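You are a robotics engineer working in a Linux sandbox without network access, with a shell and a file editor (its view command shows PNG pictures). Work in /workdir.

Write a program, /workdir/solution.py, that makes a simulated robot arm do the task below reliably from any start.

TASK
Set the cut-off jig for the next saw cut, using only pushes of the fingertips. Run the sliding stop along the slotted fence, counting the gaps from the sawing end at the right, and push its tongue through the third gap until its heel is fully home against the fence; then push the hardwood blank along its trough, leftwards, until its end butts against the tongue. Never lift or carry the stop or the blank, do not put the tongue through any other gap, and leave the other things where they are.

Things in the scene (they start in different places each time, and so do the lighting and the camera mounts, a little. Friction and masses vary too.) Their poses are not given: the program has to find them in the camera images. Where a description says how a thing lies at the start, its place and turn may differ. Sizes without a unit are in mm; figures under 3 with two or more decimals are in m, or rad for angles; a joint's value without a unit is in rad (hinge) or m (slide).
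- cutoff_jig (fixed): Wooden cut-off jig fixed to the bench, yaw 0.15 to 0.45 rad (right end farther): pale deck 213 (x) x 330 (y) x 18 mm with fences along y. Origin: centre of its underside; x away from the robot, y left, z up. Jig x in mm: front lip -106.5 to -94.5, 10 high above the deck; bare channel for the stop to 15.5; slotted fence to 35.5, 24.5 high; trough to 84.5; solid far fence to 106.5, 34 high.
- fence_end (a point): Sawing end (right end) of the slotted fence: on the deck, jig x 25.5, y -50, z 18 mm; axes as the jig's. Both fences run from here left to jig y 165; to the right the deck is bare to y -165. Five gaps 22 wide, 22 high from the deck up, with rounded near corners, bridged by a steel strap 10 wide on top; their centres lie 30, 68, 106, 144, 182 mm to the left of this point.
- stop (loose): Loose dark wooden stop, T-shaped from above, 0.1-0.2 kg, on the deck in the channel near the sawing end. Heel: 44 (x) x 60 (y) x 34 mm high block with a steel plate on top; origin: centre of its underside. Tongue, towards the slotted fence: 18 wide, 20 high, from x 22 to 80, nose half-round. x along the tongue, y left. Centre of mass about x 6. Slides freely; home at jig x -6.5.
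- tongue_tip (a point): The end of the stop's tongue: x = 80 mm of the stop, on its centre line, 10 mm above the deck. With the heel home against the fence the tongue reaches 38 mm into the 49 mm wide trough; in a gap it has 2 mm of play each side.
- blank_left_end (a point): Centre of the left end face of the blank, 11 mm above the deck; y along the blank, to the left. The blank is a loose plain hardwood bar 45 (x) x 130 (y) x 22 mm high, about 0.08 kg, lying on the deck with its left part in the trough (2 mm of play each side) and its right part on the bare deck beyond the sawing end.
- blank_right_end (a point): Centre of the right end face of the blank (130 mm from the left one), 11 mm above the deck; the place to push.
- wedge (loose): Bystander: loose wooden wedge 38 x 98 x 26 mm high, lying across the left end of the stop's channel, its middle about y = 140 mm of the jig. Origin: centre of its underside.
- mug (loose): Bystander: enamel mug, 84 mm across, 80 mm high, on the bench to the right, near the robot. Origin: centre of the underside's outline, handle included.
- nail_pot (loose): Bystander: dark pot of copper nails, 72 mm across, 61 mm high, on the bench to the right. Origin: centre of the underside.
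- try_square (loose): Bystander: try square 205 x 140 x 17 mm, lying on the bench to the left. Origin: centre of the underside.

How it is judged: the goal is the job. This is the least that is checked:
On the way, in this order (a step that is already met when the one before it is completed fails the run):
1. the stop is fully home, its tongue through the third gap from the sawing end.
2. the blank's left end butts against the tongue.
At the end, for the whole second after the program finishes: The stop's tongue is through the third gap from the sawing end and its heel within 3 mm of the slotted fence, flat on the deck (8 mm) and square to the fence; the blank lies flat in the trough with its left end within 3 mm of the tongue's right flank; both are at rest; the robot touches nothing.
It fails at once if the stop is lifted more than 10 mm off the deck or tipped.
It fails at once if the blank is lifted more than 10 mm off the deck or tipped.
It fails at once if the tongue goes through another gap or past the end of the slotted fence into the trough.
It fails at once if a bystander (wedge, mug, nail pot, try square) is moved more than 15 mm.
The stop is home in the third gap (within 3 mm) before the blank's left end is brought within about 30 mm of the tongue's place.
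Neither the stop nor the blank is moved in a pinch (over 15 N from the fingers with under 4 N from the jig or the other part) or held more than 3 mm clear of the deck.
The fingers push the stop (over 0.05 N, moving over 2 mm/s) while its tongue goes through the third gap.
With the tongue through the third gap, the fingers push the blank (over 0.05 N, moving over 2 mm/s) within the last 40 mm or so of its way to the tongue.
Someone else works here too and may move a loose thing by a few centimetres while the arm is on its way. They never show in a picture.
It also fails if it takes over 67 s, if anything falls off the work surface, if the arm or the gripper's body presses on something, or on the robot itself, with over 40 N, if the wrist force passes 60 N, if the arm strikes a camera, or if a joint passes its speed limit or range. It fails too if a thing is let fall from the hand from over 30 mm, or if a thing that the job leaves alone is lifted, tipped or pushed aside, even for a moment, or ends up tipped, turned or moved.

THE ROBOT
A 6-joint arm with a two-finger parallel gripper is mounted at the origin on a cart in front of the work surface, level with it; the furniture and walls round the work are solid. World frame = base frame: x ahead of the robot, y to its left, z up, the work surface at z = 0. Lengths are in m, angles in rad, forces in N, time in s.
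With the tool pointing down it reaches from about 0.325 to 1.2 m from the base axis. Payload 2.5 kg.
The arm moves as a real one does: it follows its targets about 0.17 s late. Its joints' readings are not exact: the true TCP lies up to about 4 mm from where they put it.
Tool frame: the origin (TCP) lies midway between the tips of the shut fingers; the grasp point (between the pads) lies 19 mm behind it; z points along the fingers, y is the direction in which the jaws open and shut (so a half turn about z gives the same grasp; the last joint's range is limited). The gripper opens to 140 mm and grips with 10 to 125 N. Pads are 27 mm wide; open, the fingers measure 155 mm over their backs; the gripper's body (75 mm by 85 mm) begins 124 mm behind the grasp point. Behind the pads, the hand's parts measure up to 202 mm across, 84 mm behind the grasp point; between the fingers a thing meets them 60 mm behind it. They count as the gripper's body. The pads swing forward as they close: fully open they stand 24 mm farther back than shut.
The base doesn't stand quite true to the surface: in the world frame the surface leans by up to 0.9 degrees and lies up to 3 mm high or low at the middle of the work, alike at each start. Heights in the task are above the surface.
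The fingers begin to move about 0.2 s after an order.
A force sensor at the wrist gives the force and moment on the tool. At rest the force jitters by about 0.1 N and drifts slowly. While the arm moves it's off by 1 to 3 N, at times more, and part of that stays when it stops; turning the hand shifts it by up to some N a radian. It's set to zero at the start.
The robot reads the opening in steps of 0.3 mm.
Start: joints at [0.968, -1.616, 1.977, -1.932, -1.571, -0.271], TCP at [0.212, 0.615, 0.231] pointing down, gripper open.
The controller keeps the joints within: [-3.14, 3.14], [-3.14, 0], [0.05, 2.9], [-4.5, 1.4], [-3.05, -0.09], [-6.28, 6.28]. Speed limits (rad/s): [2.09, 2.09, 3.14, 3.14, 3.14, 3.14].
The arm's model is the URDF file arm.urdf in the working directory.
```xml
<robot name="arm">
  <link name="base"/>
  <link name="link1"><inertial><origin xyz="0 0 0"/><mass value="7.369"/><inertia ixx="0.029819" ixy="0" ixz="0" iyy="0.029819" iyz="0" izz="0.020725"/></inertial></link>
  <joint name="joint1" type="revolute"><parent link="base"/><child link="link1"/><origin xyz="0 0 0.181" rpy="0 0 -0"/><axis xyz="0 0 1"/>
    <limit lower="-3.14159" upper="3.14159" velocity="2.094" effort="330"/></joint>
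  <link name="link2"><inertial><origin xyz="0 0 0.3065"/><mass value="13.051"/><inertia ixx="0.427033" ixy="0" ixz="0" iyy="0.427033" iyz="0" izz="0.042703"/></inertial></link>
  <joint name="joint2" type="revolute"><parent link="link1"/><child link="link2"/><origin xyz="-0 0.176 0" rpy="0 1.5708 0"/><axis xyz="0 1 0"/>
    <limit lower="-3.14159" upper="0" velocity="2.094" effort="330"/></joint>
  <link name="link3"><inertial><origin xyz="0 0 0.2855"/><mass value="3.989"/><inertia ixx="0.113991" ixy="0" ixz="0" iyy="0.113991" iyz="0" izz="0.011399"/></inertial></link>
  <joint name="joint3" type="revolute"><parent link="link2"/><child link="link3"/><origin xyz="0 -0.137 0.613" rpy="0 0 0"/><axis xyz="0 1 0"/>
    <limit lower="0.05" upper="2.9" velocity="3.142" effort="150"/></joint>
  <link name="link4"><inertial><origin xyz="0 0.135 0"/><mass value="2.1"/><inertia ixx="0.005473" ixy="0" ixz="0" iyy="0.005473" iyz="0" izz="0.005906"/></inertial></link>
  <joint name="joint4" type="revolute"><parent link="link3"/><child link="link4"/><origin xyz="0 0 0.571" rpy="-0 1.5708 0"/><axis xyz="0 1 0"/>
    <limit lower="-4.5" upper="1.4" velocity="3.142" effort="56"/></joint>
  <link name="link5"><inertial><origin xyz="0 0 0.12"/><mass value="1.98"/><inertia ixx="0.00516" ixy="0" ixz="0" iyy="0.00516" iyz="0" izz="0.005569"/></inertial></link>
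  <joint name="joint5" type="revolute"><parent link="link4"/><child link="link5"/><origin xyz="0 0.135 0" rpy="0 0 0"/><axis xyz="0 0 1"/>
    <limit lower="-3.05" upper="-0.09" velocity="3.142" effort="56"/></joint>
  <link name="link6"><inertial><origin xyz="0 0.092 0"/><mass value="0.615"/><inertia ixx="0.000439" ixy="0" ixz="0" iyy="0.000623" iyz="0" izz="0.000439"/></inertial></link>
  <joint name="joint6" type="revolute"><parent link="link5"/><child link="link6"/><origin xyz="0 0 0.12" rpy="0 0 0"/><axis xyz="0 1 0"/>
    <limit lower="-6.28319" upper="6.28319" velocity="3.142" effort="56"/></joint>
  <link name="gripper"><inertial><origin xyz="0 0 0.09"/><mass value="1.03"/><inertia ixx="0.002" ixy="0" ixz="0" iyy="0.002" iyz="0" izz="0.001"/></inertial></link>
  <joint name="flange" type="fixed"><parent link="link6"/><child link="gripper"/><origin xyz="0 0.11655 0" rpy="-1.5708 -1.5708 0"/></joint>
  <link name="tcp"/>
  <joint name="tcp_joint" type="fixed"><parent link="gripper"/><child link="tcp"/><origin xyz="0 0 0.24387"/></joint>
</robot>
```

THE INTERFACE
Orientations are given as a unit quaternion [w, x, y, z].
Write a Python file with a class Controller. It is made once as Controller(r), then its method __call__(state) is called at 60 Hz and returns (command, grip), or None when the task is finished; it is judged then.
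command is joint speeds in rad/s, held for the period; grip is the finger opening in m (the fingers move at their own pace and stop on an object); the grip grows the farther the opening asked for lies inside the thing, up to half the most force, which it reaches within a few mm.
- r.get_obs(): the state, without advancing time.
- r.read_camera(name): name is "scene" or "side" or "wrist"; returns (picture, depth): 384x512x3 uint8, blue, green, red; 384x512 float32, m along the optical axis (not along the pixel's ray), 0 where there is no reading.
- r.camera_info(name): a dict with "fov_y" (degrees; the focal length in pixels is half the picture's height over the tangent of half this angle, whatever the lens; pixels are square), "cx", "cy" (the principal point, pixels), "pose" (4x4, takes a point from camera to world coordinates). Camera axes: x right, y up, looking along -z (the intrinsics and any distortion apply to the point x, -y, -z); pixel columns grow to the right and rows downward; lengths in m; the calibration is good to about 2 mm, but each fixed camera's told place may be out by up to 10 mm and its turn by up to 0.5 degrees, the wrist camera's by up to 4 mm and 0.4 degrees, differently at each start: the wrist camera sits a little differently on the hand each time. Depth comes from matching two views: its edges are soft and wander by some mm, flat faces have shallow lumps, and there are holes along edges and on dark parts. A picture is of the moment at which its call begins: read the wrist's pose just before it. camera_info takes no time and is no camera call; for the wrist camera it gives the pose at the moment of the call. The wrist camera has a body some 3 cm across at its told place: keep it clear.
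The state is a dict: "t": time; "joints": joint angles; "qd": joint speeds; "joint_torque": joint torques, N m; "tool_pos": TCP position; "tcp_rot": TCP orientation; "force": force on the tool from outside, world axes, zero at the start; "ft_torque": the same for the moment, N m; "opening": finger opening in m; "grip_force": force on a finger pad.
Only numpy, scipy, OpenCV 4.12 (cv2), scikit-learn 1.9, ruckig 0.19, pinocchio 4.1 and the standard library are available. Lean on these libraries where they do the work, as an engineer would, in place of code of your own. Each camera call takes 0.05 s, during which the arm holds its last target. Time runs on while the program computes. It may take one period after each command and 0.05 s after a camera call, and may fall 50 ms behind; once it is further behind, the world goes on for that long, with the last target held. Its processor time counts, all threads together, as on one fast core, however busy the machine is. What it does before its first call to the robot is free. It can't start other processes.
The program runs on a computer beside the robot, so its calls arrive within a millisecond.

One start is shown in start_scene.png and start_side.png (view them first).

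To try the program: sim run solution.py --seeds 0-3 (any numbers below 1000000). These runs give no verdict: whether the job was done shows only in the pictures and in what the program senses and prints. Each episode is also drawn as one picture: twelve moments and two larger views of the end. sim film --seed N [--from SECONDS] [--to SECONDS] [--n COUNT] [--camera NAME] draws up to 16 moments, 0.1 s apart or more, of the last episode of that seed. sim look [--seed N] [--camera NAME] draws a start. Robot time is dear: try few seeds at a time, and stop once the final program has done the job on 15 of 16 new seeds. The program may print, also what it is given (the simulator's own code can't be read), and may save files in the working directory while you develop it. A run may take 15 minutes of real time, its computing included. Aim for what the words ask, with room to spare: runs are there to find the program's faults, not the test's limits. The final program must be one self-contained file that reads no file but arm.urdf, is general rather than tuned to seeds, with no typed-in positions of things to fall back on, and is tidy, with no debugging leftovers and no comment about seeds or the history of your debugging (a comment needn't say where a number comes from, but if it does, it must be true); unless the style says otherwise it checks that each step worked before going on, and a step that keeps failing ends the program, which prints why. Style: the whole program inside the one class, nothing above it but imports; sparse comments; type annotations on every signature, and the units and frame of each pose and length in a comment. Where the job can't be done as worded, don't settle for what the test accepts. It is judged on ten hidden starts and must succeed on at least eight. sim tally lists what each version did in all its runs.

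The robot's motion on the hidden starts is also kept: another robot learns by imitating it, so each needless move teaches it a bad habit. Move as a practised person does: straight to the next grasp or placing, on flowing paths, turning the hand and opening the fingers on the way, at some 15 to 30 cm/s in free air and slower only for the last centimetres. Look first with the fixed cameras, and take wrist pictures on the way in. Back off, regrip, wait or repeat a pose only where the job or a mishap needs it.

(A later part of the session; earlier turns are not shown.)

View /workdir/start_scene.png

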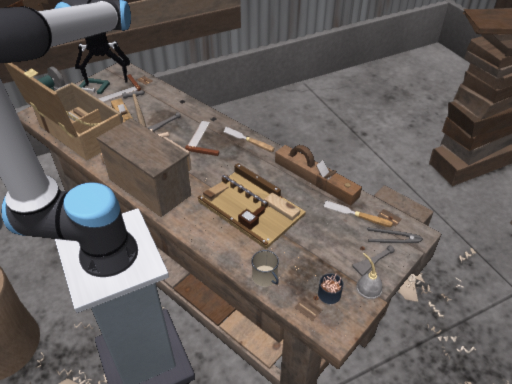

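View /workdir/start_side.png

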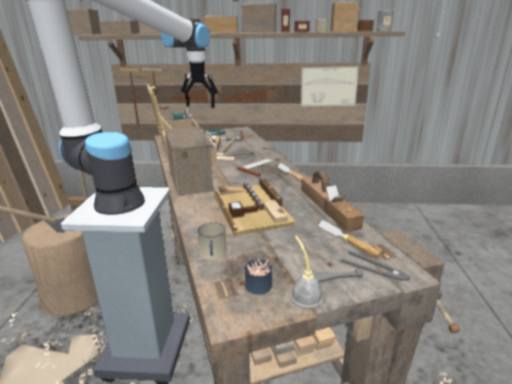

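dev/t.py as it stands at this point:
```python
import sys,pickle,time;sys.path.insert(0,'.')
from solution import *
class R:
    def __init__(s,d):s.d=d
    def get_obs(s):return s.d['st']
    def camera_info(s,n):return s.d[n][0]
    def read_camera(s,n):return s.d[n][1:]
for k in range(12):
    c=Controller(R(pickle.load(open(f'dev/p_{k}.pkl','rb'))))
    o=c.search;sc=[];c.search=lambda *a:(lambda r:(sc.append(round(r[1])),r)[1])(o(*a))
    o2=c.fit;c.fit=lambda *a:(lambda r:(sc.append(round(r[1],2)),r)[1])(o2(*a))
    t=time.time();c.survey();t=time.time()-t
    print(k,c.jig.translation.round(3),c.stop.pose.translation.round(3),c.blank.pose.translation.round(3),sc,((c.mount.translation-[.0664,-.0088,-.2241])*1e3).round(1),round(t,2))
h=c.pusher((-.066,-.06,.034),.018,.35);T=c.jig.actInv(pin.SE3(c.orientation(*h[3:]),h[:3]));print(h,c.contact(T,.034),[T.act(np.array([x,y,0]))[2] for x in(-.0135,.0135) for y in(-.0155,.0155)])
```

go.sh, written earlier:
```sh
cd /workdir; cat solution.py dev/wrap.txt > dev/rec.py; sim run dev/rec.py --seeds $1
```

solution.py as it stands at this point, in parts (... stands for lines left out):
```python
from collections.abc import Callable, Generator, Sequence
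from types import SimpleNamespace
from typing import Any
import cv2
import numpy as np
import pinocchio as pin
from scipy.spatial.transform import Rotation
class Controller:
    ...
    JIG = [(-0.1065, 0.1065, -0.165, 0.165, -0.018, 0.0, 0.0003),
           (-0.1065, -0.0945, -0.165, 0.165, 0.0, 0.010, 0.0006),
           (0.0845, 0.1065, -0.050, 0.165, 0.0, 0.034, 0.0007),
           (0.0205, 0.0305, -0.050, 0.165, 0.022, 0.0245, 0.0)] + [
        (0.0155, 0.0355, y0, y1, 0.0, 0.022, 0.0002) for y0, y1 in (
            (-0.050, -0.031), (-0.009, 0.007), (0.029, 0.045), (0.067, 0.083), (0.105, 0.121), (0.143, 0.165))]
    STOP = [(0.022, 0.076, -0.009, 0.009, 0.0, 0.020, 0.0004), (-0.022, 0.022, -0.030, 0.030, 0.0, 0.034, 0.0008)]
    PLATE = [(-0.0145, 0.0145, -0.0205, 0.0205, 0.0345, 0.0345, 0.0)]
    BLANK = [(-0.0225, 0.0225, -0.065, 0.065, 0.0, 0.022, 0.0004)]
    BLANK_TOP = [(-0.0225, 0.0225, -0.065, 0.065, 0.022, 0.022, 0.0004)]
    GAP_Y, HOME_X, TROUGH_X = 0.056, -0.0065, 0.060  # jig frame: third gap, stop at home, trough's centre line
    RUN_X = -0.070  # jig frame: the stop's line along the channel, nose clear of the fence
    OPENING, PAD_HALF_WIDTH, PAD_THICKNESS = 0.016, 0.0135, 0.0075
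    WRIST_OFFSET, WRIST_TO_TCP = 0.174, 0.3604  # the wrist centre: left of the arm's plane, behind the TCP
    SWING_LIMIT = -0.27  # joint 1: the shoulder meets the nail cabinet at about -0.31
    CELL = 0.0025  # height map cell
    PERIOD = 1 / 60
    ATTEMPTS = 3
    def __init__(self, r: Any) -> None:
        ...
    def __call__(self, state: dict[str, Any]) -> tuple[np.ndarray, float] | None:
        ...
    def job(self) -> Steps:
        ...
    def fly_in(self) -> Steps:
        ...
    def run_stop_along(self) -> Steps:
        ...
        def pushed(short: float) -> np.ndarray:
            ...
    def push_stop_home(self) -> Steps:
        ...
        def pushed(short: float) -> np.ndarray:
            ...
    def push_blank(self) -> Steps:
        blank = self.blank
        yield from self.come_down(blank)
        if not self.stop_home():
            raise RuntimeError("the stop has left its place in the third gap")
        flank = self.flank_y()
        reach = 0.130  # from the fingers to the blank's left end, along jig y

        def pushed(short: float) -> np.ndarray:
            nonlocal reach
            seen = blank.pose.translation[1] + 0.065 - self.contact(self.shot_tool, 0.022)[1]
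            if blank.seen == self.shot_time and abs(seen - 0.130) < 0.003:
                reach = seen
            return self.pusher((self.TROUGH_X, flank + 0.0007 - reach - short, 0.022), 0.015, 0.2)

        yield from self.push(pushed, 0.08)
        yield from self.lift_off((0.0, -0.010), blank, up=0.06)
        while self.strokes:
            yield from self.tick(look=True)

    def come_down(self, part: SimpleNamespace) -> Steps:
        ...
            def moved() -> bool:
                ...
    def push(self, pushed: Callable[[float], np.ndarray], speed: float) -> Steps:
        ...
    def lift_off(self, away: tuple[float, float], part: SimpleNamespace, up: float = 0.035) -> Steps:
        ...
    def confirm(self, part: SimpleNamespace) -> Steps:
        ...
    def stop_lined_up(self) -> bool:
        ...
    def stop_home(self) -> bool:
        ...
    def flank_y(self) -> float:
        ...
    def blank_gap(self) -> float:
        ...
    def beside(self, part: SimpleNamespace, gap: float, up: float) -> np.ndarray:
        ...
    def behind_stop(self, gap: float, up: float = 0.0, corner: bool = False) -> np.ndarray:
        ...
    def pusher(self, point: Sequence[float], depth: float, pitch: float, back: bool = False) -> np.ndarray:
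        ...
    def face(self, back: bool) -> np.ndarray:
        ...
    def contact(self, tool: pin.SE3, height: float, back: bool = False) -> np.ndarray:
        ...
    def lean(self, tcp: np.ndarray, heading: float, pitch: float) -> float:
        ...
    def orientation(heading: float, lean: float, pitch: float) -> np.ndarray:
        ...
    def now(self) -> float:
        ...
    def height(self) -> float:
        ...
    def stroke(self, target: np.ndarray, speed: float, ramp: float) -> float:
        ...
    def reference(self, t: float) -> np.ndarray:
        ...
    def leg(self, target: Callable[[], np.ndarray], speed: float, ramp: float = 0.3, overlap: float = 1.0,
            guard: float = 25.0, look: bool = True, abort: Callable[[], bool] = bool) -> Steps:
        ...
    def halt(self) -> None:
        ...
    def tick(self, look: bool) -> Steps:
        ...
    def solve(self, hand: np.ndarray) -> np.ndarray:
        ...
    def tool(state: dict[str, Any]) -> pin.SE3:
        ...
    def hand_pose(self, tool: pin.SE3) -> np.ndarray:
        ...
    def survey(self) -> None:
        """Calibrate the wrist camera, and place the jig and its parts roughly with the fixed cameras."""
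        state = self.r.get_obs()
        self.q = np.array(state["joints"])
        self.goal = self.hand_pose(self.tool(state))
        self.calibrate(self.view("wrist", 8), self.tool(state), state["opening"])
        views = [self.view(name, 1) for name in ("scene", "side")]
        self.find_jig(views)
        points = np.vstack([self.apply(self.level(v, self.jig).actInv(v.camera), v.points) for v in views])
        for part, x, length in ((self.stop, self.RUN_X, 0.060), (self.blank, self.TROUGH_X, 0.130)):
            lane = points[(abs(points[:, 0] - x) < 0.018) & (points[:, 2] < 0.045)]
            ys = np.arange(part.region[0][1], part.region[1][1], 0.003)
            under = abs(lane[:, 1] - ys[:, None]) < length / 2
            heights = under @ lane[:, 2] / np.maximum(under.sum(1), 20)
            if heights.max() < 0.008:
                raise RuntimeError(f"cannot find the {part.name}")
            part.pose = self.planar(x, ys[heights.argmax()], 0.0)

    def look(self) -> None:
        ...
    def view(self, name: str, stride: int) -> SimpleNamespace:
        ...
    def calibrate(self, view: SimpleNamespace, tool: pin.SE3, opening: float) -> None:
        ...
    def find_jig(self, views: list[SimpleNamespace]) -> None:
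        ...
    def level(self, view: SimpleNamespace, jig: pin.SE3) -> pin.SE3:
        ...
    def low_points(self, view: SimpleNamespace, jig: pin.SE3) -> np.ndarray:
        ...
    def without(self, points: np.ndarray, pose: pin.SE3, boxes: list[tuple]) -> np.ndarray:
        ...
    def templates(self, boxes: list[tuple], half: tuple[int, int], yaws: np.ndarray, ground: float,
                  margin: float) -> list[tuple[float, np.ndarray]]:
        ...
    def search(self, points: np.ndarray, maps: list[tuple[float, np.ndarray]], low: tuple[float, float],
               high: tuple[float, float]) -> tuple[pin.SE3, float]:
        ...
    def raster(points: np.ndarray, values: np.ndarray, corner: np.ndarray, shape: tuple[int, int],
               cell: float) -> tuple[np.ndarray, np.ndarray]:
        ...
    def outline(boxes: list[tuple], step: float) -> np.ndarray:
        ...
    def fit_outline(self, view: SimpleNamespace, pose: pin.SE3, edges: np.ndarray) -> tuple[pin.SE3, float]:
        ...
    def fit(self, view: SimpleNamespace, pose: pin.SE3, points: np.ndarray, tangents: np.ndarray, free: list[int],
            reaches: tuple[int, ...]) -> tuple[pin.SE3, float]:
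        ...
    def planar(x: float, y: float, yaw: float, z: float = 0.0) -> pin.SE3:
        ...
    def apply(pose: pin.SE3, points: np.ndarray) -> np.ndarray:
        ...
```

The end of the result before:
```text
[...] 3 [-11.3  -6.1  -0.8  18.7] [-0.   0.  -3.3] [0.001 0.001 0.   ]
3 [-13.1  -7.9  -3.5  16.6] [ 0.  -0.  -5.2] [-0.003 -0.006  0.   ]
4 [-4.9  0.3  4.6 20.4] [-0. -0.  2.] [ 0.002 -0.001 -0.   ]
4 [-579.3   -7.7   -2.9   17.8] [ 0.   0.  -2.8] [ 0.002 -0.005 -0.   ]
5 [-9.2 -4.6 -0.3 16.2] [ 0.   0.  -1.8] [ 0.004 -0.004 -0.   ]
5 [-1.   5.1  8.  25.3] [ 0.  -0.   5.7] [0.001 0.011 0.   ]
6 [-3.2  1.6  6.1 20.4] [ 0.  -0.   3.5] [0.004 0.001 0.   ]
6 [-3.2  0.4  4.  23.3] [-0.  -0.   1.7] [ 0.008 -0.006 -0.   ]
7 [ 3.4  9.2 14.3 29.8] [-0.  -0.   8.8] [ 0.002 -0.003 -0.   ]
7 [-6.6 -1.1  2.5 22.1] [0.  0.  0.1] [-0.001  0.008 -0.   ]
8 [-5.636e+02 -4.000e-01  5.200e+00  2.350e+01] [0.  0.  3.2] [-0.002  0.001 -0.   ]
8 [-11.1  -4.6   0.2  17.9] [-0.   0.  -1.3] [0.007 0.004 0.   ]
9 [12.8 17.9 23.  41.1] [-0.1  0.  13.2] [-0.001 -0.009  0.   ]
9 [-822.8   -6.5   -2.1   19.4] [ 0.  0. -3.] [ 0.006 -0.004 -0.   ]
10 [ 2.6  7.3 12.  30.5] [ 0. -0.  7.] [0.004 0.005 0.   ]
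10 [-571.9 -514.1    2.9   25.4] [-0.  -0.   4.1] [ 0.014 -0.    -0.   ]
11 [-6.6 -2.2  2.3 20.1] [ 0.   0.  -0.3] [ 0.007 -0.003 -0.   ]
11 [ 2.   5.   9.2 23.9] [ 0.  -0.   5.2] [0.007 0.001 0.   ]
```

```bash
cd /workdir; python3 - <<'E'
s=open('solution.py').read()
s=s.replace("np.vstack([self.apply(self.level(v, self.jig).actInv(v.camera), v.points) for v in views])","np.vstack([self.low_points(v, self.level(v, self.jig)) for v in views])")
s=s.replace("points[(abs(points[:, 0] - x) < 0.018) & (points[:, 2] < 0.045)]","points[abs(points[:, 0] - x) < 0.018]")
open('solution.py','w').write(s)
E
OMP_NUM_THREADS=1 python3 dev/t.py && sh dev/go.sh 0; cat dev/r_*.txt
```

```text
0 [ 0.502 -0.062  0.018] [-0.07  -0.016  0.   ] [ 0.06  -0.049  0.   ] [np.float64(1.0)] [2.8 1.1 1. ] 0.12
1 [0.572 0.037 0.018] [-0.07  -0.049  0.   ] [ 0.06  -0.079  0.   ] [np.float64(1.0)] [0.6 1.8 1.9] 0.11
2 [0.582 0.037 0.018] [-0.07  -0.028  0.   ] [ 0.06  -0.067  0.   ] [np.float64(1.0)] [ 3.5  0.8 -0.3] 0.11
3 [0.562 0.012 0.018] [-0.07  -0.043  0.   ] [ 0.06  -0.076  0.   ] [np.float64(1.0)] [2.3 4.7 0.7] 0.11
4 [ 0.548 -0.097  0.018] [-0.07  -0.043  0.   ] [ 0.06  -0.064  0.   ] [np.float64(1.0)] [-0.3  2.  -3. ] 0.12
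5 [ 0.552 -0.018  0.018] [-0.07  -0.034  0.   ] [ 0.06 -0.04  0.  ] [np.float64(1.0)] [-2.4  0.5 -1.2] 0.11
6 [0.578 0.073 0.018] [-0.07  -0.019  0.   ] [ 0.06  -0.055  0.   ] [np.float64(1.0)] [1.  3.  1.4] 0.11
7 [ 0.508 -0.062  0.018] [-0.07  -0.034  0.   ] [ 0.06  -0.088  0.   ] [np.float64(1.0)] [1.2 1.  3.5] 0.11
8 [ 0.483 -0.073  0.018] [-0.07  -0.037  0.   ] [ 0.06  -0.064  0.   ] [np.float64(1.0)] [1.7 2.5 1.2] 0.11
9 [ 0.522 -0.022  0.018] [-0.07  -0.022  0.   ] [ 0.06 -0.07  0.  ] [np.float64(1.0)] [0.5 0.  1.1] 0.11
10 [ 0.582 -0.092  0.018] [-0.07  -0.055  0.   ] [ 0.06 -0.04  0.  ] [np.float64(1.0)] [ 2.8  4.7 -1.8] 0.1
11 [0.518 0.008 0.018] [-0.07  -0.016  0.   ] [ 0.06  -0.052  0.   ] [np.float64(1.0)] [ 3.7  0.  -1.1] 0.08
[ 0.45886537 -0.07860766  0.04250833  0.15        0.25158933  0.35      ] [-0.066 -0.06   0.034] [np.float64(0.03301665985957855), np.float64(0.022721476285166613), np.float64(0.026295183574411945), np.float64(0.016000000000000007)]
seed 0: stopped at 14.50 s: the program stopped with an error, or used up its computing time (14.5 s)
  peaks (forces smoothed over 0.04 s; joint_speed as a share of its limit): {'wrist_N': 2.11, 'joint_speed': 0.23}
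  printed:
    Traceback (most recent call last):
      File "/workdir/dev/rec.py", line 605, in __call__
        pickle.dump((s.r.pics, s.log), open(f'/workdir/dev/r_{name}.pkl', 'wb'))
        ~~~~~~~~~~~^^^^^^^^^^^^^^^^^^^^^^^^^^^^^^^^^^^^^^^^^^^^^^^^^^^^^^^^^^^^^
    OSError: [Errno 27] File too large
    Done: heel -0.1 mm from the fence, blank -0.6 mm from the tongue, as seen by the wrist camera
seed 0 drawn, picture: /workdir/pics/film_15_0.png
1 run
cat: 'dev/r_*.txt': No such file or directory
```

View /workdir/pics/film_15_0.png

```bash
cd /workdir; ls -la dev/*.pkl | tail -3; df -h . | tail -1
```

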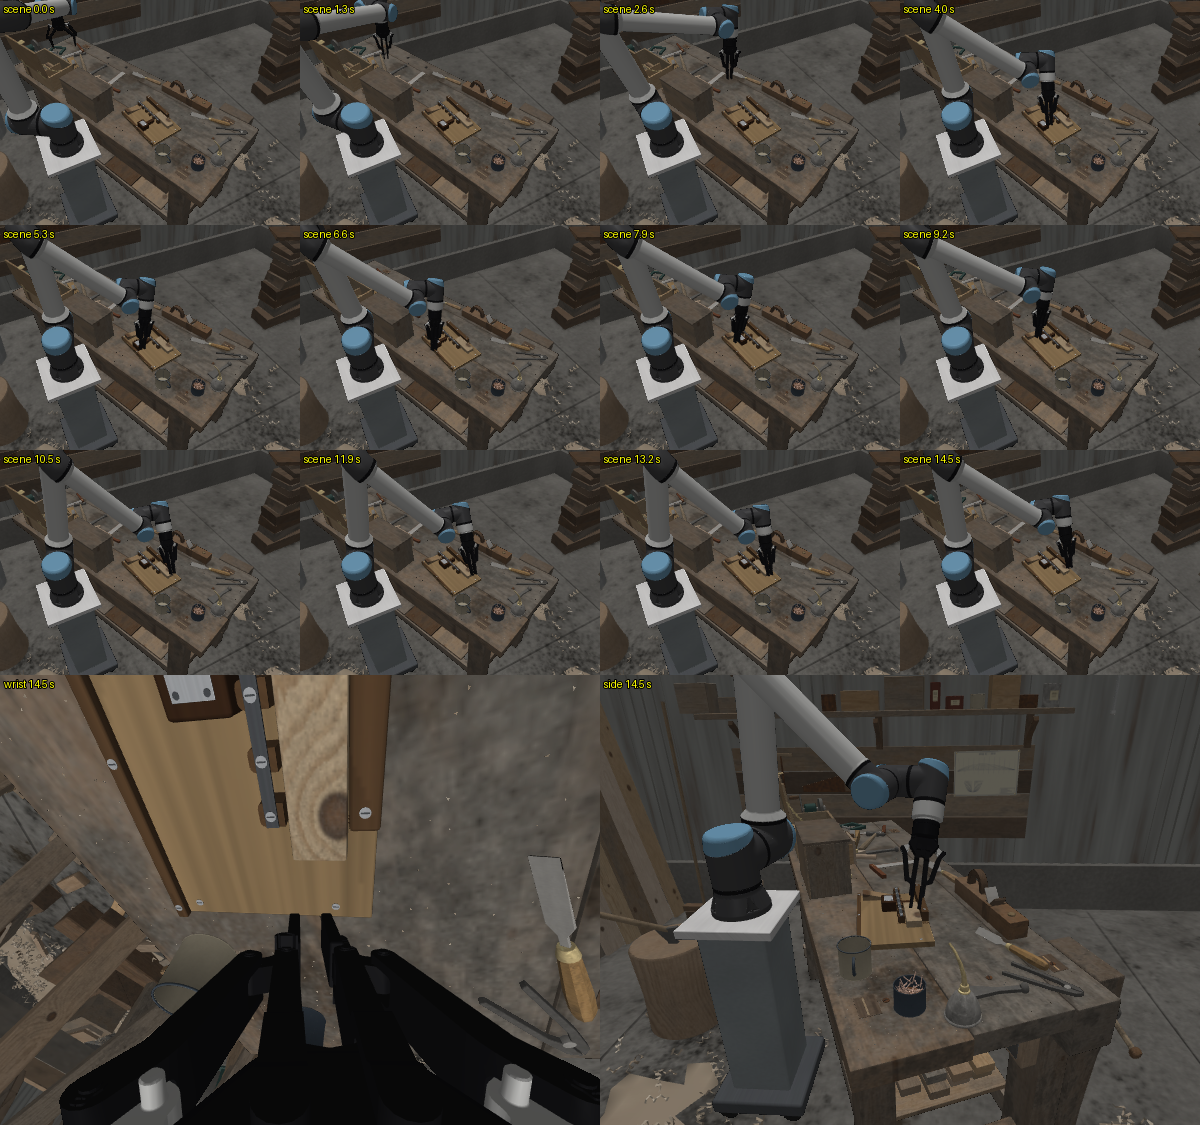

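```text
-rw-r--r-- 1 agent agent  4130476 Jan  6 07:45 dev/p_9.pkl
-rw-r--r-- 1 agent agent 23696174 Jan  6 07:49 dev/q_0.pkl
-rw-r--r-- 1 agent agent 67108864 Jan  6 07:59 dev/r_502_437.pkl
/dev/vda        252G  2.3G   79G   3% /
```

```bash
cd /workdir; rm dev/r_*; python3 - <<'E'
s=open('dev/wrap.txt').read()
s=s.replace("pickle.dump((s.r.pics, s.log), open(f'/workdir/dev/r_{name}.pkl', 'wb'))","[pickle.dump((s.r.pics[k:k+35], s.log), open(f'/workdir/dev/r_{name}.{k//35}.pkl', 'wb')) for k in range(0, len(s.r.pics), 35)]")
open('dev/wrap.txt','w').write(s)
s=open('solution.py').read()
s=s.replace('''        yield from self.lift_off((0.0, -0.010), blank, up=0.06)
        while self.strokes:
            yield from self.tick(look=True)
''','''        yield from self.lift_off((0.0, -0.006), blank)
        yield from self.leg(lambda: self.beside(blank, -0.045, 0.07), 0.15, overlap=0.0)  # the tongue comes into view
        yield from self.confirm(self.stop)
        yield from self.confirm(blank)
''')
open('solution.py','w').write(s)
E
sh dev/go.sh 1-3; cat dev/r_*.txt
```

```text
seed 1: ran (15.22 s, 0.13 s of it while the program computed)
  peaks (forces smoothed over 0.04 s; joint_speed as a share of its limit): {'wrist_N': 2.88, 'joint_speed': 0.24}
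  printed:
    Done: heel -0.1 mm from the fence, blank 0.3 mm from the tongue, as seen by the wrist camera
    562_512 legs 16 failed 0 minq1 -0.27
seed 2: ran (14.5 s, 0.05 s of it while the program computed)
  peaks (forces smoothed over 0.04 s; joint_speed as a share of its limit): {'wrist_N': 2.24, 'joint_speed': 0.25}
  printed:
    Done: heel -0.2 mm from the fence, blank -0.3 mm from the tongue, as seen by the wrist camera
    582_537 legs 16 failed 0 minq1 -0.27
seed 3: ran (15.06 s, 0.07 s of it while the program computed)
  peaks (forces smoothed over 0.04 s; joint_speed as a share of its limit): {'wrist_N': 1.82, 'joint_speed': 0.24}
  printed:
    Done: heel 0.1 mm from the fence, blank -0.0 mm from the tongue, as seen by the wrist camera
    572_537 legs 16 failed 0 minq1 -0.27
seed 1 drawn, picture: /workdir/pics/film_18_1.png
seed 2 drawn, picture: /workdir/pics/film_18_2.png
seed 3 drawn, picture: /workdir/pics/film_18_3.png
3 run
0.22 survey  562.5   12.5  375 |  -70.0  -40.0    0 |   60.0  -79.0    0 mount [ 0.0687 -0.0041 -0.2235]
 0.22 leg fly_in 0.28
 2.12 leg come_down 0.22
 2.13 J  562.5   12.5  375 18.0 S  -70.0  -40.0    0 B   60.0  -79.0    0 tcp    0    0   0 r -40.0 -70.0 -14.0 F [ 0.4  1.8 -0.4] 32ms
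 2.37 J  562.5   12.5  375 18.0 S  -70.0  -40.0    0 B   60.0  -79.0    0 tcp    0    0   0 r -40.0 -70.0 -14.0 F [1.9 0.6 1. ] 30ms
 2.60 J* 553.6    1.3  431 18.2 S  -70.0  -40.0    0 B   60.0  -79.0    0 tcp   12  167 203 r -208.2 -55.2 -181.3 F [1.4 1.2 0.4] 73ms
 2.83 J* 553.5    1.5  431 18.1 S* -69.8  -44.5   61 B   60.0  -79.0    0 tcp    0  112 182 r -156.0 -44.9 -124.3 F [ 0.7 -0.2  1.6] 35ms
 3.07 J* 553.7    1.6  431 17.8 S* -70.2  -44.6   -4 B*  60.1  -94.3   -6 tcp  -17   59 161 r -96.9 -30.6 -79.6 F [-0.3  0.1 -0.7] 49ms
 3.30 J* 553.7    1.7  431 17.6 S* -70.1  -44.4   -3 B*  60.5  -94.1    1 tcp  -31   10 139 r -46.7 -21.6 -28.9 F [ 1.8  1.  -1.1] 54ms
 3.53 J* 553.8    1.8  430 17.3 S* -70.1  -44.2   -3 B*  60.6  -94.0    2 tcp  -46  -35 116 r  -3.3 -12.2  14.9 F [-0.8  1.3 -0.2] 54ms
 3.58 leg come_down 0.11
 3.77 J* 553.9    2.0  431 17.2 S* -70.0  -44.1   -4 B*  60.2  -93.9    2 tcp  -60  -78  93 r  36.2  -5.4  54.7 F [ 1.7  0.4 -0.7] 39ms
 4.00 J* 553.9    2.1  430 17.0 S* -70.0  -44.0   -6 B*  60.3  -93.8    2 tcp  -69 -104  66 r  55.1  -5.8  73.7 F [ 0.1  0.6 -1.6] 54ms
 4.07 leg push 0.08
 4.23 J* 553.8    2.4  429 17.1 S* -70.0  -44.1   -6 B*  60.3  -93.9    2 tcp  -71 -104  39 r  47.4 -13.7  65.8 F [ 1.   0.  -0.5] 59ms
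 4.47 J* 553.8    2.5  430 17.2 S* -70.0  -44.0   -6 B*  60.3  -93.8    2 tcp  -71  -94  25 r  34.0 -18.4  52.2 F [ 1.1  0.3 -0.2] 51ms
 4.70 J* 553.7    2.6  430 17.2 S* -69.6  -31.3  -10 B*  60.3  -93.9    2 tcp  -71  -77  24 r  29.8 -18.9  35.0 F [ 1.5 -1.5  1.6] 40ms
 4.93 J* 553.7    2.5  430 17.3 S* -69.4  -15.3  -10 B*  60.2  -93.9    0 tcp  -71  -61  24 r  29.9 -18.9  18.7 F [ 0.9 -0.8  1.5] 44ms
 5.17 J* 553.7    2.5  431 17.4 S* -69.3    6.1  -11 B   60.2  -93.9    0 tcp  -71  -40  24 r  29.9 -19.0  -2.9 F [ 0.8 -0.6  1.8] 57ms
 5.35 leg push 0.025
 5.40 J* 553.7    2.5  431 17.5 S* -69.4   25.1   -9 B   60.2  -93.9    0 tcp  -71  -20  23 r  29.9 -19.1 -22.1 F [ 0.4 -0.7  0.6] 55ms
 5.63 J* 553.7    2.5  432 17.6 S* -69.5   42.5  -10 B   60.2  -93.9    0 tcp  -71   -3  23 r  30.0 -19.2 -39.6 F [1.6 0.4 0.5] 55ms
 5.87 J* 553.7    2.5  432 17.6 S* -69.5   52.4   -9 B   60.2  -93.9    0 tcp  -71    7  23 r  30.0 -19.3 -49.6 F [1.2 0.1 0.2] 41ms
 6.00 leg run_stop_along 0.12
 6.10 J* 553.8    2.5  432 17.6 S* -69.6   56.4   -9 B   60.2  -93.9    0 tcp  -71   11  23 r  30.0 -19.3 -53.6 F [1.  0.1 0.4] 37ms
 6.33 J* 553.6    2.3  431 17.6 S* -69.6   56.6  -10 B   60.2  -93.9    0 tcp  -77   10  23 r  31.5 -12.8 -52.3 F [ 1.6  0.8 -0.7] 40ms
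 6.45 leg push_stop_home 0.1
 6.57 J* 553.6    2.2  431 17.5 S* -69.7   56.6  -10 B   60.2  -93.9    0 tcp -100    5  24 r  36.0  10.3 -47.7 F [ 1.1  1.2 -0.1] 51ms
 6.80 J* 553.7    2.3  431 17.7 S* -69.8   56.6  -10 B   60.2  -93.9    0 tcp -118    7  25 r  34.3  28.5 -49.3 F [-0.1  0.1 -0.5] 52ms
 7.02 leg push 0.07
 7.03 J* 553.7    2.3  431 17.8 S* -69.8   56.6  -10 B   60.2  -93.9    0 tcp -120   27  25 r  14.3  30.9 -69.3 F [ 0.7  0.7 -0.2] 38ms
 7.27 J* 553.9    2.2  432 17.9 S* -69.5   56.4   -6 B   60.2  -93.9    0 tcp -119   48  25 r  -7.0  30.3 -90.3 F [ 0.5  1.  -0.7] 35ms
 7.50 J* 553.9    2.4  432 17.8 S  -69.5   56.4   -6 B   60.2  -93.9    0 tcp -109   54  25 r -13.1  20.4 -96.4 F [0.6 0.5 0.3] 47ms
 7.73 J* 553.7    2.4  431 17.9 S  -69.5   56.4   -6 B   60.2  -93.9    0 tcp  -94   54  25 r -13.1   4.5 -96.5 F [0.1 0.2 0.2] 37ms
 7.92 leg push 0.025
 7.97 J* 553.8    2.6  432 17.9 S  -69.5   56.4   -6 B   60.2  -93.9    0 tcp  -77   54  25 r -13.1 -11.7 -96.5 F [0.7 0.7 0.2] 37ms
 8.20 J* 553.7    2.7  431 17.9 S  -69.5   56.4   -6 B   60.2  -93.9    0 tcp  -62   54  25 r -13.1 -27.4 -96.5 F [ 1.   0.9 -0.4] 43ms
 8.42 J* 553.7    2.8  432 18.0 S  -69.5   56.4   -6 B   60.2  -93.9    0 tcp  -52   54  25 r -13.2 -36.7 -96.5 F [0.6 0.6 0.6] 45ms
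 8.57 leg lift_off 0.13
 8.65 J* 553.7    2.7  431 18.1 S  -69.5   56.4   -6 B   60.2  -93.9    0 tcp  -48   55  25 r -13.3 -41.1 -96.7 F [-0.3  0.9 -0.2] 38ms
 8.88 J* 553.6    2.6  432 18.1 S  -69.5   56.4   -6 B   60.2  -93.9    0 tcp  -49   55  31 r -12.5 -38.2 -95.9 F [ 0.8  0.2 -1.1] 47ms
 9.12 J* 553.7    2.4  432 18.0 S*  -6.7   57.1    2 B   60.2  -93.9    0 tcp  -53   55  53 r  -8.4  36.7 -92.5 F [0.8 0.4 0.1] 53ms
 9.17 leg come_down 0.22
 9.33 J* 553.8    2.3  433 18.0 S*  -6.7   57.3    1 B   60.2  -93.9    0 tcp  -55   55  60 r  -7.1  40.6 -91.3 F [1.1 0.9 0. ] 36ms
 9.55 J* 553.9    2.2  432 18.0 S*  -6.7   57.5   -0 B   60.2  -93.9    0 tcp  -51   45  60 r   3.5  36.4 -80.8 F [ 0.7  2.  -0.3] 39ms
 9.78 J* 553.8    2.3  431 17.7 S*  -6.7   57.5   -1 B   60.2  -93.9    0 tcp  -34    8  61 r  41.3  19.4 -42.8 F [1.  0.5 1. ] 48ms
10.02 J* 553.7    2.2  430 17.5 S*  -6.6   57.5    2 B*  60.1  -94.0   -7 tcp  -13  -38  62 r  88.6  -1.6   4.8 F [ 1.5  1.2 -0.7] 49ms
10.25 J* 553.6    2.3  430 17.3 S*  -6.5   57.1   10 B*  60.6  -93.8    6 tcp    8  -85  63 r 136.1 -22.7  53.3 F [1.3 0.4 1.9] 35ms
10.48 J* 553.6    2.4  429 17.1 S   -6.5   57.1   10 B*  60.7  -93.7    6 tcp   28 -132  64 r 184.2 -43.7 102.1 F [ 1.2 -0.   0.5] 37ms
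10.53 leg come_down 0.11
10.72 J* 553.6    2.3  429 16.9 S   -6.5   57.1   10 B*  60.8  -93.7    6 tcp   49 -175  64 r 228.2 -64.5 146.4 F [ 0.6 -0.2  0.5] 40ms
10.93 J* 553.6    2.6  428 17.0 S   -6.5   57.1   10 B*  60.9  -93.6    5 tcp   58 -193  53 r 241.9 -75.9 160.2 F [1.3 0.6 1.2] 49ms
11.02 leg push 0.08
11.15 J* 553.7    2.7  428 17.1 S   -6.5   57.1   10 B*  60.9  -93.5    4 tcp   59 -190  32 r 231.9 -81.4 150.2 F [0.8 0.7 0.3] 45ms
11.38 J* 553.5    2.9  428 17.2 S   -6.5   57.1   10 B*  60.9  -93.7    4 tcp   58 -181  16 r 218.3 -84.4 136.1 F [ 1.3  1.  -0.1] 55ms
11.62 J* 553.3    2.9  430 17.1 S   -6.5   57.1   10 B*  61.4  -83.6   -4 tcp   58 -165  14 r 202.3 -84.9 129.7 F [0.2 0.  1.2] 56ms
11.83 J* 553.4    2.8  429 17.2 S   -6.5   57.1   10 B*  61.2  -66.4   -3 tcp   58 -147  13 r 185.5 -84.7 129.7 F [ 1.2 -0.   1.6] 52ms
12.02 leg push 0.025
12.05 J* 553.3    2.8  429 17.3 S   -6.5   57.1   10 B*  61.0  -48.9   -2 tcp   58 -129  12 r 168.4 -84.7 129.8 F [ 1.7 -0.9  0.9] 55ms
12.28 J* 553.3    2.8  429 17.3 S*  -6.3   57.3    5 B*  60.7  -31.5   -3 tcp   58 -111  12 r 151.7 -84.3 129.8 F [1.2 0.5 0.3] 55ms
12.52 J* 553.3    2.8  430 17.4 S*  -6.3   57.3    2 B*  60.4  -20.8   -3 tcp   58 -101  12 r 141.3 -84.0 129.9 F [0.7 0.6 0.7] 36ms
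12.67 leg lift_off 0.13
12.75 J* 553.4    2.7  430 17.4 S*  -6.3   57.4    3 B*  60.2  -16.3   -2 tcp   58  -96  12 r 136.8 -83.9 129.8 F [0.7 0.3 0.4] 51ms
12.98 J* 553.3    2.5  430 17.4 S*  -6.5   57.5   11 B*  60.2  -15.9   -1 tcp   58  -96  18 r 137.9 -82.9 131.2 F [ 1.3  0.5 -0.2] 58ms
13.03 leg push_blank 0.15
13.22 J* 553.3    2.5  430 17.3 S*  -6.5   57.5   10 B*  60.1  -16.0   -2 tcp   58 -100  40 r 144.6 -79.0 137.9 F [1.5 0.4 1.1] 40ms
13.43 J* 553.4    2.3  430 17.4 S*  -6.4   57.7   16 B*  60.2  -15.8   -1 tcp   58  -88  55 r 135.5 -75.8 128.8 F [ 0.7 -0.1 -0.6] 37ms
13.65 J* 553.3    2.4  430 17.5 S*  -6.4   57.8   11 B*  60.2  -16.1   -2 tcp   58  -64  72 r 114.1 -72.6 107.0 F [ 0.9  0.5 -0.2] 53ms
0.15 survey  572.5   37.5  262 |  -70.0  -46.0    0 |   60.0  -70.0    0 mount [ 0.067  -0.007  -0.2222]
 0.15 leg fly_in 0.28
 2.02 leg come_down 0.22
 2.03 J  572.5   37.5  262 18.0 S  -70.0  -46.0    0 B   60.0  -70.0    0 tcp    0    0   0 r -46.0 -70.0  -5.0 F [-0.7  0.5  0.6] 32ms
 2.27 J  572.5   37.5  262 18.0 S  -70.0  -46.0    0 B   60.0  -70.0    0 tcp    0    0   0 r -46.0 -70.0  -5.0 F [1.1 0.1 0.5] 46ms
 2.50 J  572.5   37.5  262 18.0 S  -70.0  -46.0    0 B   60.0  -70.0    0 tcp    0    0   0 r -46.0 -70.0  -5.0 F [-0.2 -0.6  0.9] 48ms
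 2.73 J* 572.2   29.8  322 20.0 S* -70.1  -43.0  -23 B   60.0  -70.0    0 tcp   -9  114 180 r -160.7 -38.5 -121.9 F [ 1.4 -0.  -0.9] 61ms
 2.97 J* 572.2   29.6  321 19.5 S* -70.0  -43.3  -17 B*  59.8  -89.5  -13 tcp  -22   68 159 r -114.7 -28.4 -95.0 F [-0.5 -0.2 -1.2] 36ms
 3.20 J* 572.3   29.4  321 19.1 S* -69.9  -43.2  -17 B*  60.5  -89.5   -3 tcp  -32   18 139 r -62.6 -22.0 -42.5 F [-1.   0.5 -0.6] 46ms
 3.43 J* 572.2   29.3  321 18.8 S* -69.8  -43.1  -18 B*  60.5  -89.5    0 tcp  -45  -28 117 r -17.2 -14.3   3.2 F [-1.1  0.3  0. ] 51ms
 3.50 leg come_down 0.11
 3.67 J* 572.4   29.4  320 18.3 S* -69.8  -43.1  -22 B*  60.4  -89.3    1 tcp  -59  -72  94 r  25.0  -7.1  45.8 F [-0.  -0.3  0.4] 53ms
 3.90 J* 572.4   29.8  319 17.9 S* -69.9  -43.5  -20 B*  60.3  -89.5    2 tcp  -69 -101  67 r  49.6  -6.1  70.7 F [-0.1 -0.3  0.1] 51ms
 3.98 leg push 0.08
 4.13 J* 572.5   29.9  317 17.9 S* -69.7  -43.5  -19 B*  60.5  -89.3    5 tcp  -71 -103  40 r  46.3 -13.2  67.6 F [ 0.1 -0.6 -0.4] 56ms
 4.37 J* 572.5   30.2  317 17.9 S* -69.7  -43.4  -21 B*  60.4  -89.5    4 tcp  -71  -94  25 r  35.1 -18.2  55.9 F [-0.2 -0.9 -0.8] 58ms
 4.60 J* 572.3   30.3  315 17.9 S* -69.7  -31.4   -9 B*  60.6  -89.5    5 tcp  -71  -77  23 r  30.2 -19.4  38.8 F [-0.1 -0.2  1. ] 43ms
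 4.83 J* 572.3   30.2  318 18.1 S* -69.5  -12.3  -12 B*  60.3  -89.6    1 tcp  -71  -58  23 r  30.2 -19.3  19.6 F [-0.2 -0.2  0. ] 58ms
 5.07 J* 572.4   30.3  321 18.2 S* -69.5    6.7  -15 B   60.3  -89.6    1 tcp  -71  -39  23 r  30.2 -19.1   0.6 F [ 0.1 -1.1  0.4] 50ms
 5.25 leg push 0.025
 5.30 J* 572.5   30.2  322 18.3 S* -69.6   25.5  -14 B   60.3  -89.6    1 tcp  -71  -20  23 r  30.2 -19.2 -18.2 F [-0.1 -1.2  0.1] 55ms
 5.53 J* 572.5   30.1  322 18.5 S* -69.5   42.8  -11 B   60.3  -89.6    1 tcp  -71   -3  23 r  30.1 -19.3 -35.5 F [-0.2 -0.2  0.5] 55ms
 5.77 J* 572.5   30.1  322 18.5 S* -69.5   52.5  -10 B   60.3  -89.6    1 tcp  -71    7  23 r  30.1 -19.3 -45.3 F [-0.2 -0.   0.7] 51ms
 5.90 leg run_stop_along 0.12
 6.00 J* 572.5   30.1  322 18.6 S* -69.5   56.5   -9 B   60.3  -89.6    1 tcp  -71   11  23 r  30.2 -19.3 -49.3 F [-0.3  0.2 -0.3] 38ms
 6.23 J* 572.4   30.0  322 18.4 S* -69.7   56.7  -10 B   60.3  -89.6    1 tcp  -77   10  23 r  31.6 -12.9 -47.9 F [-0.2  0.  -0.3] 52ms
 6.35 leg push_stop_home 0.1
 6.47 J* 572.3   29.9  322 18.4 S* -69.8   56.7  -12 B   60.3  -89.6    1 tcp -100    6  24 r  36.0  10.2 -43.5 F [ 0.2  0.1 -0.7] 54ms
 6.70 J* 572.2   29.9  321 18.5 S* -69.9   56.6  -11 B   60.3  -89.6    1 tcp -118    7  25 r  34.3  28.3 -45.0 F [-0.5  0.3 -0.2] 42ms
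 6.90 leg push 0.07
 6.93 J* 572.1   29.9  321 18.7 S* -69.9   56.5   -6 B   60.3  -89.6    1 tcp -120   27  25 r  14.4  30.7 -64.8 F [ 0.1 -0.3 -0.6] 40ms
 7.17 J* 572.2   30.0  321 18.4 S* -69.9   56.2   -2 B   60.3  -89.6    1 tcp -119   48  25 r  -7.0  29.8 -85.8 F [ 0.   0.4 -1. ] 38ms
 7.40 J* 572.2   30.2  322 18.3 S  -69.9   56.2   -2 B   60.3  -89.6    1 tcp -109   54  25 r -13.3  19.2 -92.1 F [-1.   0.3 -0.5] 46ms
 7.63 J* 572.3   30.3  322 18.7 S  -69.9   56.2   -2 B   60.3  -89.6    1 tcp  -93   54  25 r -13.3   3.3 -92.2 F [-0.4  0.2 -0.4] 49ms
 7.82 leg push 0.025
 7.87 J* 572.4   30.4  322 18.9 S  -69.9   56.2   -2 B   60.3  -89.6    1 tcp  -76   54  25 r -13.3 -13.0 -92.1 F [-1.6 -0.8  0.9] 38ms
 8.08 J* 572.3   30.4  320 18.8 S  -69.9   56.2   -2 B   60.3  -89.6    1 tcp  -62   54  25 r -13.4 -27.4 -92.2 F [-0.4  0.   0.3] 33ms
 8.30 J* 572.4   30.4  321 18.9 S  -69.9   56.2   -2 B   60.3  -89.6    1 tcp  -53   55  25 r -13.6 -36.6 -92.4 F [-0.8  0.5  0.1] 35ms
 8.47 leg lift_off 0.13
 8.53 J* 572.4   30.4  321 18.9 S  -69.9   56.2   -2 B   60.3  -89.6    1 tcp  -48   55  25 r -13.5 -41.3 -92.4 F [-0.3 -0.1 -0.3] 51ms
 8.77 J* 572.3   30.3  321 19.1 S  -69.9   56.2   -2 B   60.3  -89.6    1 tcp  -49   55  30 r -12.8 -39.2 -91.7 F [-0.2  0.5 -1.3] 50ms
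 9.00 J* 572.2   30.1  321 19.0 S*  -6.6   57.1    5 B   60.3  -89.6    1 tcp  -53   55  51 r  -8.6  35.9 -88.3 F [ 0.4 -0.8 -0.1] 46ms
 9.05 leg come_down 0.22
 9.23 J* 572.2   30.1  321 19.1 S*  -6.6   57.1    4 B   60.3  -89.6    1 tcp  -55   54  59 r  -6.9  40.5 -86.6 F [-0.2  0.4 -0.2] 38ms
 9.47 J* 572.4   29.9  321 19.1 S*  -6.6   57.4    1 B   60.3  -89.6    1 tcp  -49   41  60 r   7.3  34.5 -72.7 F [-1.3  0.8  0.4] 55ms
 9.68 J* 572.6   29.7  321 18.9 S*  -6.5   57.7   -3 B*  60.1  -89.3   -5 tcp  -32    5  61 r  43.8  17.8 -36.0 F [-0.9 -0.1  0.8] 44ms
 9.90 J* 572.5   30.2  321 18.7 S*  -6.5   57.0    0 B*  60.1  -89.8   -8 tcp  -13  -38  62 r  87.1  -2.0   7.7 F [-0.  -0.4  0.6] 47ms
10.13 J* 572.6   30.3  322 18.5 S*  -6.4   56.8   -2 B*  60.4  -90.0    0 tcp    8  -85  62 r 134.4 -23.2  55.2 F [-0.2  1.2 -0.5] 44ms
10.37 J* 572.9   30.2  318 18.2 S   -6.4   56.8   -2 B*  60.6  -89.7    5 tcp   30 -132  63 r 181.6 -45.1 102.9 F [-1.3  0.2 -0.3] 50ms
10.42 leg come_down 0.11
10.58 J* 573.0   30.9  319 18.1 S   -6.4   56.8   -2 B*  60.4  -90.6    6 tcp   48 -172  63 r 222.4 -64.1 143.1 F [-0.2 -0.1 -0.1] 54ms
10.80 J* 573.3   30.8  317 18.0 S   -6.4   56.8   -2 B*  60.5  -89.7    6 tcp   57 -188  54 r 236.6 -75.3 158.2 F [-0.1 -0.1 -0.2] 48ms
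10.90 leg push 0.08
11.03 J* 573.4   31.1  315 17.9 S   -6.4   56.8   -2 B*  60.5  -89.4    7 tcp   58 -185  31 r 227.7 -81.2 149.4 F [-0.2 -0.2 -0.2] 52ms
11.27 J* 573.3   31.3  316 17.9 S   -6.4   56.8   -2 B*  60.5  -89.7    7 tcp   58 -176  15 r 215.0 -84.2 136.2 F [-0.4  0.3 -0.7] 47ms
11.50 J* 573.2   31.0  317 18.0 S   -6.4   56.8   -2 B*  61.2  -79.6   -3 tcp   58 -159  13 r 198.1 -84.7 129.2 F [-0.6 -0.2  0.3] 43ms
11.73 J* 573.2   30.7  316 18.1 S   -6.4   56.8   -2 B*  61.2  -60.6   -1 tcp   58 -140  12 r 179.5 -84.9 129.3 F [ 0.1 -0.2  0.5] 37ms
11.83 leg push 0.025
11.97 J* 573.0   30.7  319 18.2 S   -6.4   56.8   -2 B*  60.9  -41.9   -4 tcp   58 -122  12 r 161.1 -84.4 129.3 F [ 0.7 -0.1  0.1] 43ms
12.18 J* 573.0   30.8  320 18.3 S*  -6.4   56.8    0 B*  60.5  -27.8   -6 tcp   57 -107  12 r 147.0 -84.0 129.3 F [-0.4 -0.3  0.6] 43ms
12.40 J* 573.0   30.7  320 18.3 S*  -6.3   57.1  -24 B*  60.3  -19.7   -5 tcp   58  -99  12 r 139.6 -83.8 129.5 F [-0.2  0.1  0.1] 37ms
12.48 leg lift_off 0.13
12.63 J* 573.1   30.7  320 18.4 S*  -6.6   57.0    8 B*  60.3  -16.6   -3 tcp   58  -96  12 r 136.3 -84.3 129.5 F [-0.1 -0.1 -0.5] 38ms
12.77 leg push_blank 0.15
12.87 J* 573.0   30.6  319 18.5 S*  -6.7   56.8   10 B*  60.3  -16.7   -2 tcp   58  -98  23 r 139.6 -82.1 132.8 F [-0.5  0.  -1.3] 57ms
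13.08 J* 572.9   30.7  320 18.5 S*  -6.7   56.8   12 B*  60.3  -16.7   -4 tcp   58  -96  46 r 140.8 -78.0 134.0 F [-0.  -1.   0.1] 57ms
13.30 J* 572.8   30.6  321 18.7 S*  -6.5   56.7   11 B*  60.4  -16.8   -5 tcp   58  -75  66 r 122.2 -74.2 115.4 F [-1.6 -0.8 -0.4] 54ms
13.53 J* 572.7   30.5  321 18.9 S*  -6.6   56.9   10 B*  60.2  -16.6   -8 tcp   58  -55  80 r 104.7 -71.6  97.9 F [-0.2  0.5 -0.2] 53ms
0.20 survey  582.5   37.5  150 |  -70.0  -28.0    0 |   60.0  -67.0    0 mount [ 0.0699 -0.0081 -0.2244]
 0.20 leg fly_in 0.28
 2.12 leg come_down 0.22
 2.13 J  582.5   37.5  150 18.0 S  -70.0  -28.0    0 B   60.0  -67.0    0 tcp    0    0   0 r -28.0 -70.0  -2.0 F [ 0.4  0.6 -0.8] 48ms
 2.37 J  582.5   37.5  150 18.0 S  -70.0  -28.0    0 B   60.0  -67.0    0 tcp    0    0   0 r -28.0 -70.0  -2.0 F [0.6 0.9 0.1] 35ms
 2.60 J  582.5   37.5  150 18.0 S  -70.0  -28.0    0 B   60.0  -67.0    0 tcp    0    0   0 r -28.0 -70.0  -2.0 F [0.7 0.2 1.1] 32ms
 2.83 J  582.5   37.5  150 18.0 S  -70.0  -28.0    0 B   60.0  -67.0    0 tcp    0    0   0 r -28.0 -70.0  -2.0 F [-0.5  0.6 -1.8] 52ms
 3.07 J* 583.0   16.9  176 18.0 S* -69.2  -28.8  -12 B*  61.0  -65.2   14 tcp  -24   83 157 r -116.2 -26.1 -86.8 F [ 0.1 -0.2  0.3] 83ms
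 3.30 J* 582.8   16.7  176 17.8 S* -68.9  -28.6  -27 B*  59.6  -65.2  -13 tcp  -37   38 134 r -71.6 -17.6 -42.1 F [ 0.  -0.7 -0.4] 54ms
 3.53 J* 582.7   16.5  176 17.7 S* -69.2  -28.6  -27 B*  59.6  -65.2  -10 tcp  -49  -20 111 r -11.0 -10.6  19.3 F [1.2 1.  0.8] 59ms
 3.58 leg come_down 0.11
 3.77 J* 582.4   17.1  175 17.5 S* -69.1  -28.8  -27 B*  59.6  -65.0   -8 tcp  -62  -70  88 r  37.8  -4.5  69.0 F [-0.6 -0.4  0.3] 50ms
 4.00 J* 582.5   17.8  174 17.4 S* -69.1  -28.8  -27 B*  59.5  -65.0   -6 tcp  -69  -91  63 r  54.7  -5.5  86.0 F [0.8 0.3 0.1] 43ms
 4.07 leg push 0.08
 4.23 J* 582.4   18.1  173 17.4 S* -69.0  -28.8  -27 B*  59.6  -65.0   -5 tcp  -71  -89  38 r  46.9 -13.5  78.0 F [-0.4  0.3 -0.1] 42ms
 4.47 J* 582.4   18.2  173 17.5 S* -69.1  -28.8  -27 B*  59.6  -65.0   -6 tcp  -71  -78  25 r  34.2 -18.4  65.0 F [-0.3  0.2 -0.5] 55ms
 4.70 J* 582.3   18.3  173 17.6 S* -69.7  -15.5   -7 B*  59.6  -65.2   -7 tcp  -70  -61  23 r  30.1 -19.6  47.4 F [ 0.  -0.5  1.3] 57ms
 4.93 J* 582.3   18.3  175 17.6 S* -69.8    0.7   -7 B*  59.4  -65.3   -9 tcp  -71  -45  23 r  30.1 -19.6  30.9 F [ 0.1 -0.8  0.2] 41ms
 5.15 leg push 0.025
 5.17 J* 582.4   18.3  175 17.7 S* -69.9   21.8   -8 B   59.4  -65.3   -9 tcp  -71  -24  23 r  30.1 -19.6   9.7 F [-0.3 -0.8 -0.4] 40ms
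 5.40 J* 582.5   18.2  176 17.7 S* -69.9   40.4   -9 B   59.4  -65.3   -9 tcp  -71   -5  23 r  30.1 -19.7  -8.9 F [ 0.1  0.6 -0.2] 39ms
 5.63 J* 582.5   18.1  176 17.8 S* -69.9   51.7   -7 B   59.4  -65.3   -9 tcp  -71    6  23 r  30.1 -19.7 -20.2 F [-0.2  0.4  0.3] 40ms
 5.82 leg run_stop_along 0.12
 5.87 J* 582.6   18.0  176 17.9 S* -70.0   56.4   -6 B   59.4  -65.3   -9 tcp  -71   11  23 r  30.1 -19.7 -24.9 F [ 0.  -0.3 -0. ] 40ms
 6.10 J* 582.4   17.8  176 17.8 S* -70.0   56.9   -7 B   59.4  -65.3   -9 tcp  -74   11  23 r  30.6 -16.6 -24.8 F [0.3 0.2 0.1] 41ms
 6.33 J* 582.0   17.6  176 17.8 S* -70.0   56.8   -7 B   59.4  -65.3   -9 tcp  -94    8  24 r  33.9   3.8 -21.3 F [ 0.4  0.3 -0.2] 38ms
 6.38 leg push_stop_home 0.1
 6.57 J* 582.2   17.7  176 17.9 S* -70.1   56.7   -6 B   59.4  -65.3   -9 tcp -116    2  25 r  39.9  26.0 -15.2 F [ 0.4 -0.4 -0.2] 56ms
 6.80 J* 582.4   18.1  175 18.0 S* -70.1   56.9   -7 B   59.4  -65.3   -9 tcp -121   11  25 r  30.4  30.9 -24.9 F [ 1.2 -0.  -0.5] 38ms
 6.93 leg push 0.07
 7.03 J* 582.3   18.2  174 18.2 S* -70.0   56.5   -2 B   59.4  -65.3   -9 tcp -121   33  25 r   8.2  31.2 -46.7 F [0.6 0.1 0.1] 56ms
 7.27 J* 582.6   18.2  175 18.0 S  -70.0   56.5   -2 B   59.4  -65.3   -9 tcp -118   51  25 r -10.0  28.2 -64.8 F [-0.2  0.4  0.5] 38ms
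 7.50 J* 582.7   18.1  175 18.1 S  -70.0   56.5   -2 B   59.4  -65.3   -9 tcp -105   55  25 r -13.4  15.1 -68.2 F [ 0.  -0.  -0.1] 47ms
 7.73 J* 582.8   18.1  176 18.1 S  -70.0   56.5   -2 B   59.4  -65.3   -9 tcp  -88   55  25 r -13.4  -1.2 -68.3 F [-0.3 -0.1 -0.3] 38ms
 7.85 leg push 0.025
 7.97 J* 582.8   18.2  176 18.0 S  -70.0   56.5   -2 B   59.4  -65.3   -9 tcp  -72   55  25 r -13.2 -17.6 -68.1 F [-0.9 -0.3 -0.1] 40ms
 8.20 J* 582.6   18.2  175 18.0 S  -70.0   56.5   -2 B   59.4  -65.3   -9 tcp  -58   55  25 r -13.1 -32.0 -68.0 F [ 0.1 -0.3  0.3] 38ms
 8.42 J* 582.5   18.2  175 18.0 S  -70.0   56.5   -2 B   59.4  -65.3   -9 tcp  -50   55  25 r -13.1 -39.2 -68.0 F [-0.   0.1  0.2] 50ms
 8.50 leg lift_off 0.13
 8.65 J* 582.5   18.2  174 18.0 S  -70.0   56.5   -2 B   59.4  -65.3   -9 tcp  -48   55  25 r -13.2 -41.8 -68.1 F [-1.8  0.1  0.4] 49ms
 8.88 J* 582.5   18.1  175 17.9 S  -70.0   56.5   -2 B   59.4  -65.3   -9 tcp  -50   55  37 r -11.5 -35.3 -66.4 F [-0.1 -0.  -0.6] 45ms
 9.12 J* 582.5   18.0  175 17.9 S*  -6.5   56.8    2 B   59.4  -65.3   -9 tcp  -54   55  57 r  -7.9  39.3 -63.1 F [-0.1 -0.2  0.6] 39ms
 9.17 leg come_down 0.22
 9.33 J* 582.6   17.9  174 18.0 S*  -6.5   57.0    2 B   59.4  -65.3   -9 tcp  -55   55  60 r  -7.1  41.4 -62.5 F [ 0.1  0.2 -0.2] 37ms
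 9.55 J* 583.0   17.5  175 18.0 S*  -6.5   57.1   -0 B   59.4  -65.3   -9 tcp  -50   45  60 r   2.8  36.7 -52.6 F [ 0.2  0.6 -0.8] 40ms
 9.78 J* 583.2   17.2  175 17.8 S*  -6.5   57.2   -1 B*  60.2  -65.6   -2 tcp  -32    9  61 r  39.4  18.4 -16.1 F [ 0.  -0.8 -0.7] 56ms
10.02 J* 583.2   17.3  175 17.6 S*  -6.5   57.0    1 B*  59.7  -65.6  -11 tcp   -9  -36  62 r  85.9  -5.0  31.0 F [-0.8  0.5  1.3] 40ms
10.25 J* 583.2   17.3  175 17.4 S*  -6.4   56.9    0 B*  60.0  -64.9  -13 tcp   14  -83  63 r 133.2 -29.1  79.4 F [-0.5 -1.1  0.4] 40ms
10.32 leg come_down 0.11
10.48 J* 583.1   17.5  175 17.1 S   -6.4   56.9    0 B*  60.0  -65.4   -5 tcp   37 -128  64 r 179.8 -52.0 125.9 F [-0.6  0.2  0.3] 51ms
10.72 J* 583.1   18.1  172 17.1 S   -6.4   56.9    0 B*  59.9  -65.3    3 tcp   53 -159  53 r 207.2 -71.5 153.6 F [1.1 0.3 0.1] 51ms
10.80 leg push 0.08
10.93 J* 582.9   18.1  172 17.0 S   -6.4   56.9    0 B*  59.9  -64.4    0 tcp   57 -161  31 r 202.9 -80.1 150.0 F [-0.1 -0.4  0.9] 38ms
11.15 J* 582.5   18.4  173 17.0 S   -6.4   56.9    0 B*  60.0  -65.2   -3 tcp   58 -153  16 r 191.4 -83.6 137.4 F [-0.5  0.4 -0.4] 56ms
11.38 J* 582.3   18.5  174 17.0 S   -6.4   56.9    0 B*  60.0  -56.4    1 tcp   58 -137  13 r 175.6 -84.3 130.0 F [-0.5 -0.9 -0.1] 59ms
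11.43 leg push 0.025
11.62 J* 582.2   18.6  174 17.0 S*  -6.2   57.1    7 B*  59.8  -38.2   -1 tcp   58 -119  12 r 158.2 -84.2 130.0 F [ 0.4 -0.2 -0.5] 39ms
11.83 J* 582.3   18.4  175 17.1 S*  -6.2   56.9    2 B*  59.6  -21.2    2 tcp   58 -105  12 r 145.0 -84.0 133.8 F [ 0.1 -0.2  0.4] 39ms
12.05 J* 582.3   18.2  175 17.1 S*  -6.3   56.9    8 B*  59.5  -18.1    2 tcp   58  -98  12 r 138.3 -84.1 130.0 F [0.2 0.  0.1] 39ms
12.10 leg lift_off 0.13
12.28 J* 582.3   18.2  174 17.1 S*  -6.5   57.0   15 B*  59.4  -16.3    3 tcp   58  -96  12 r 136.7 -84.2 130.0 F [ 0.3 -0.2 -0.4] 39ms
12.38 leg push_blank 0.15
12.52 J* 582.1   17.9  174 17.1 S*  -6.4   57.1   14 B*  59.5  -16.2    3 tcp   58  -99  27 r 141.1 -81.3 134.5 F [ 0.2 -1.1 -0.7] 39ms
12.75 J* 582.2   18.4  175 17.1 S*  -6.4   57.4    7 B*  59.5  -16.1    3 tcp   58  -93  51 r 138.9 -76.5 132.0 F [ 1.  -1.1  0.9] 57ms
12.98 J* 582.3   18.4  175 17.2 S*  -6.3   57.3    8 B*  59.5  -16.1    2 tcp   57  -67  71 r 116.3 -72.0 109.6 F [ 0.2 -0.3  0.2] 37ms
```

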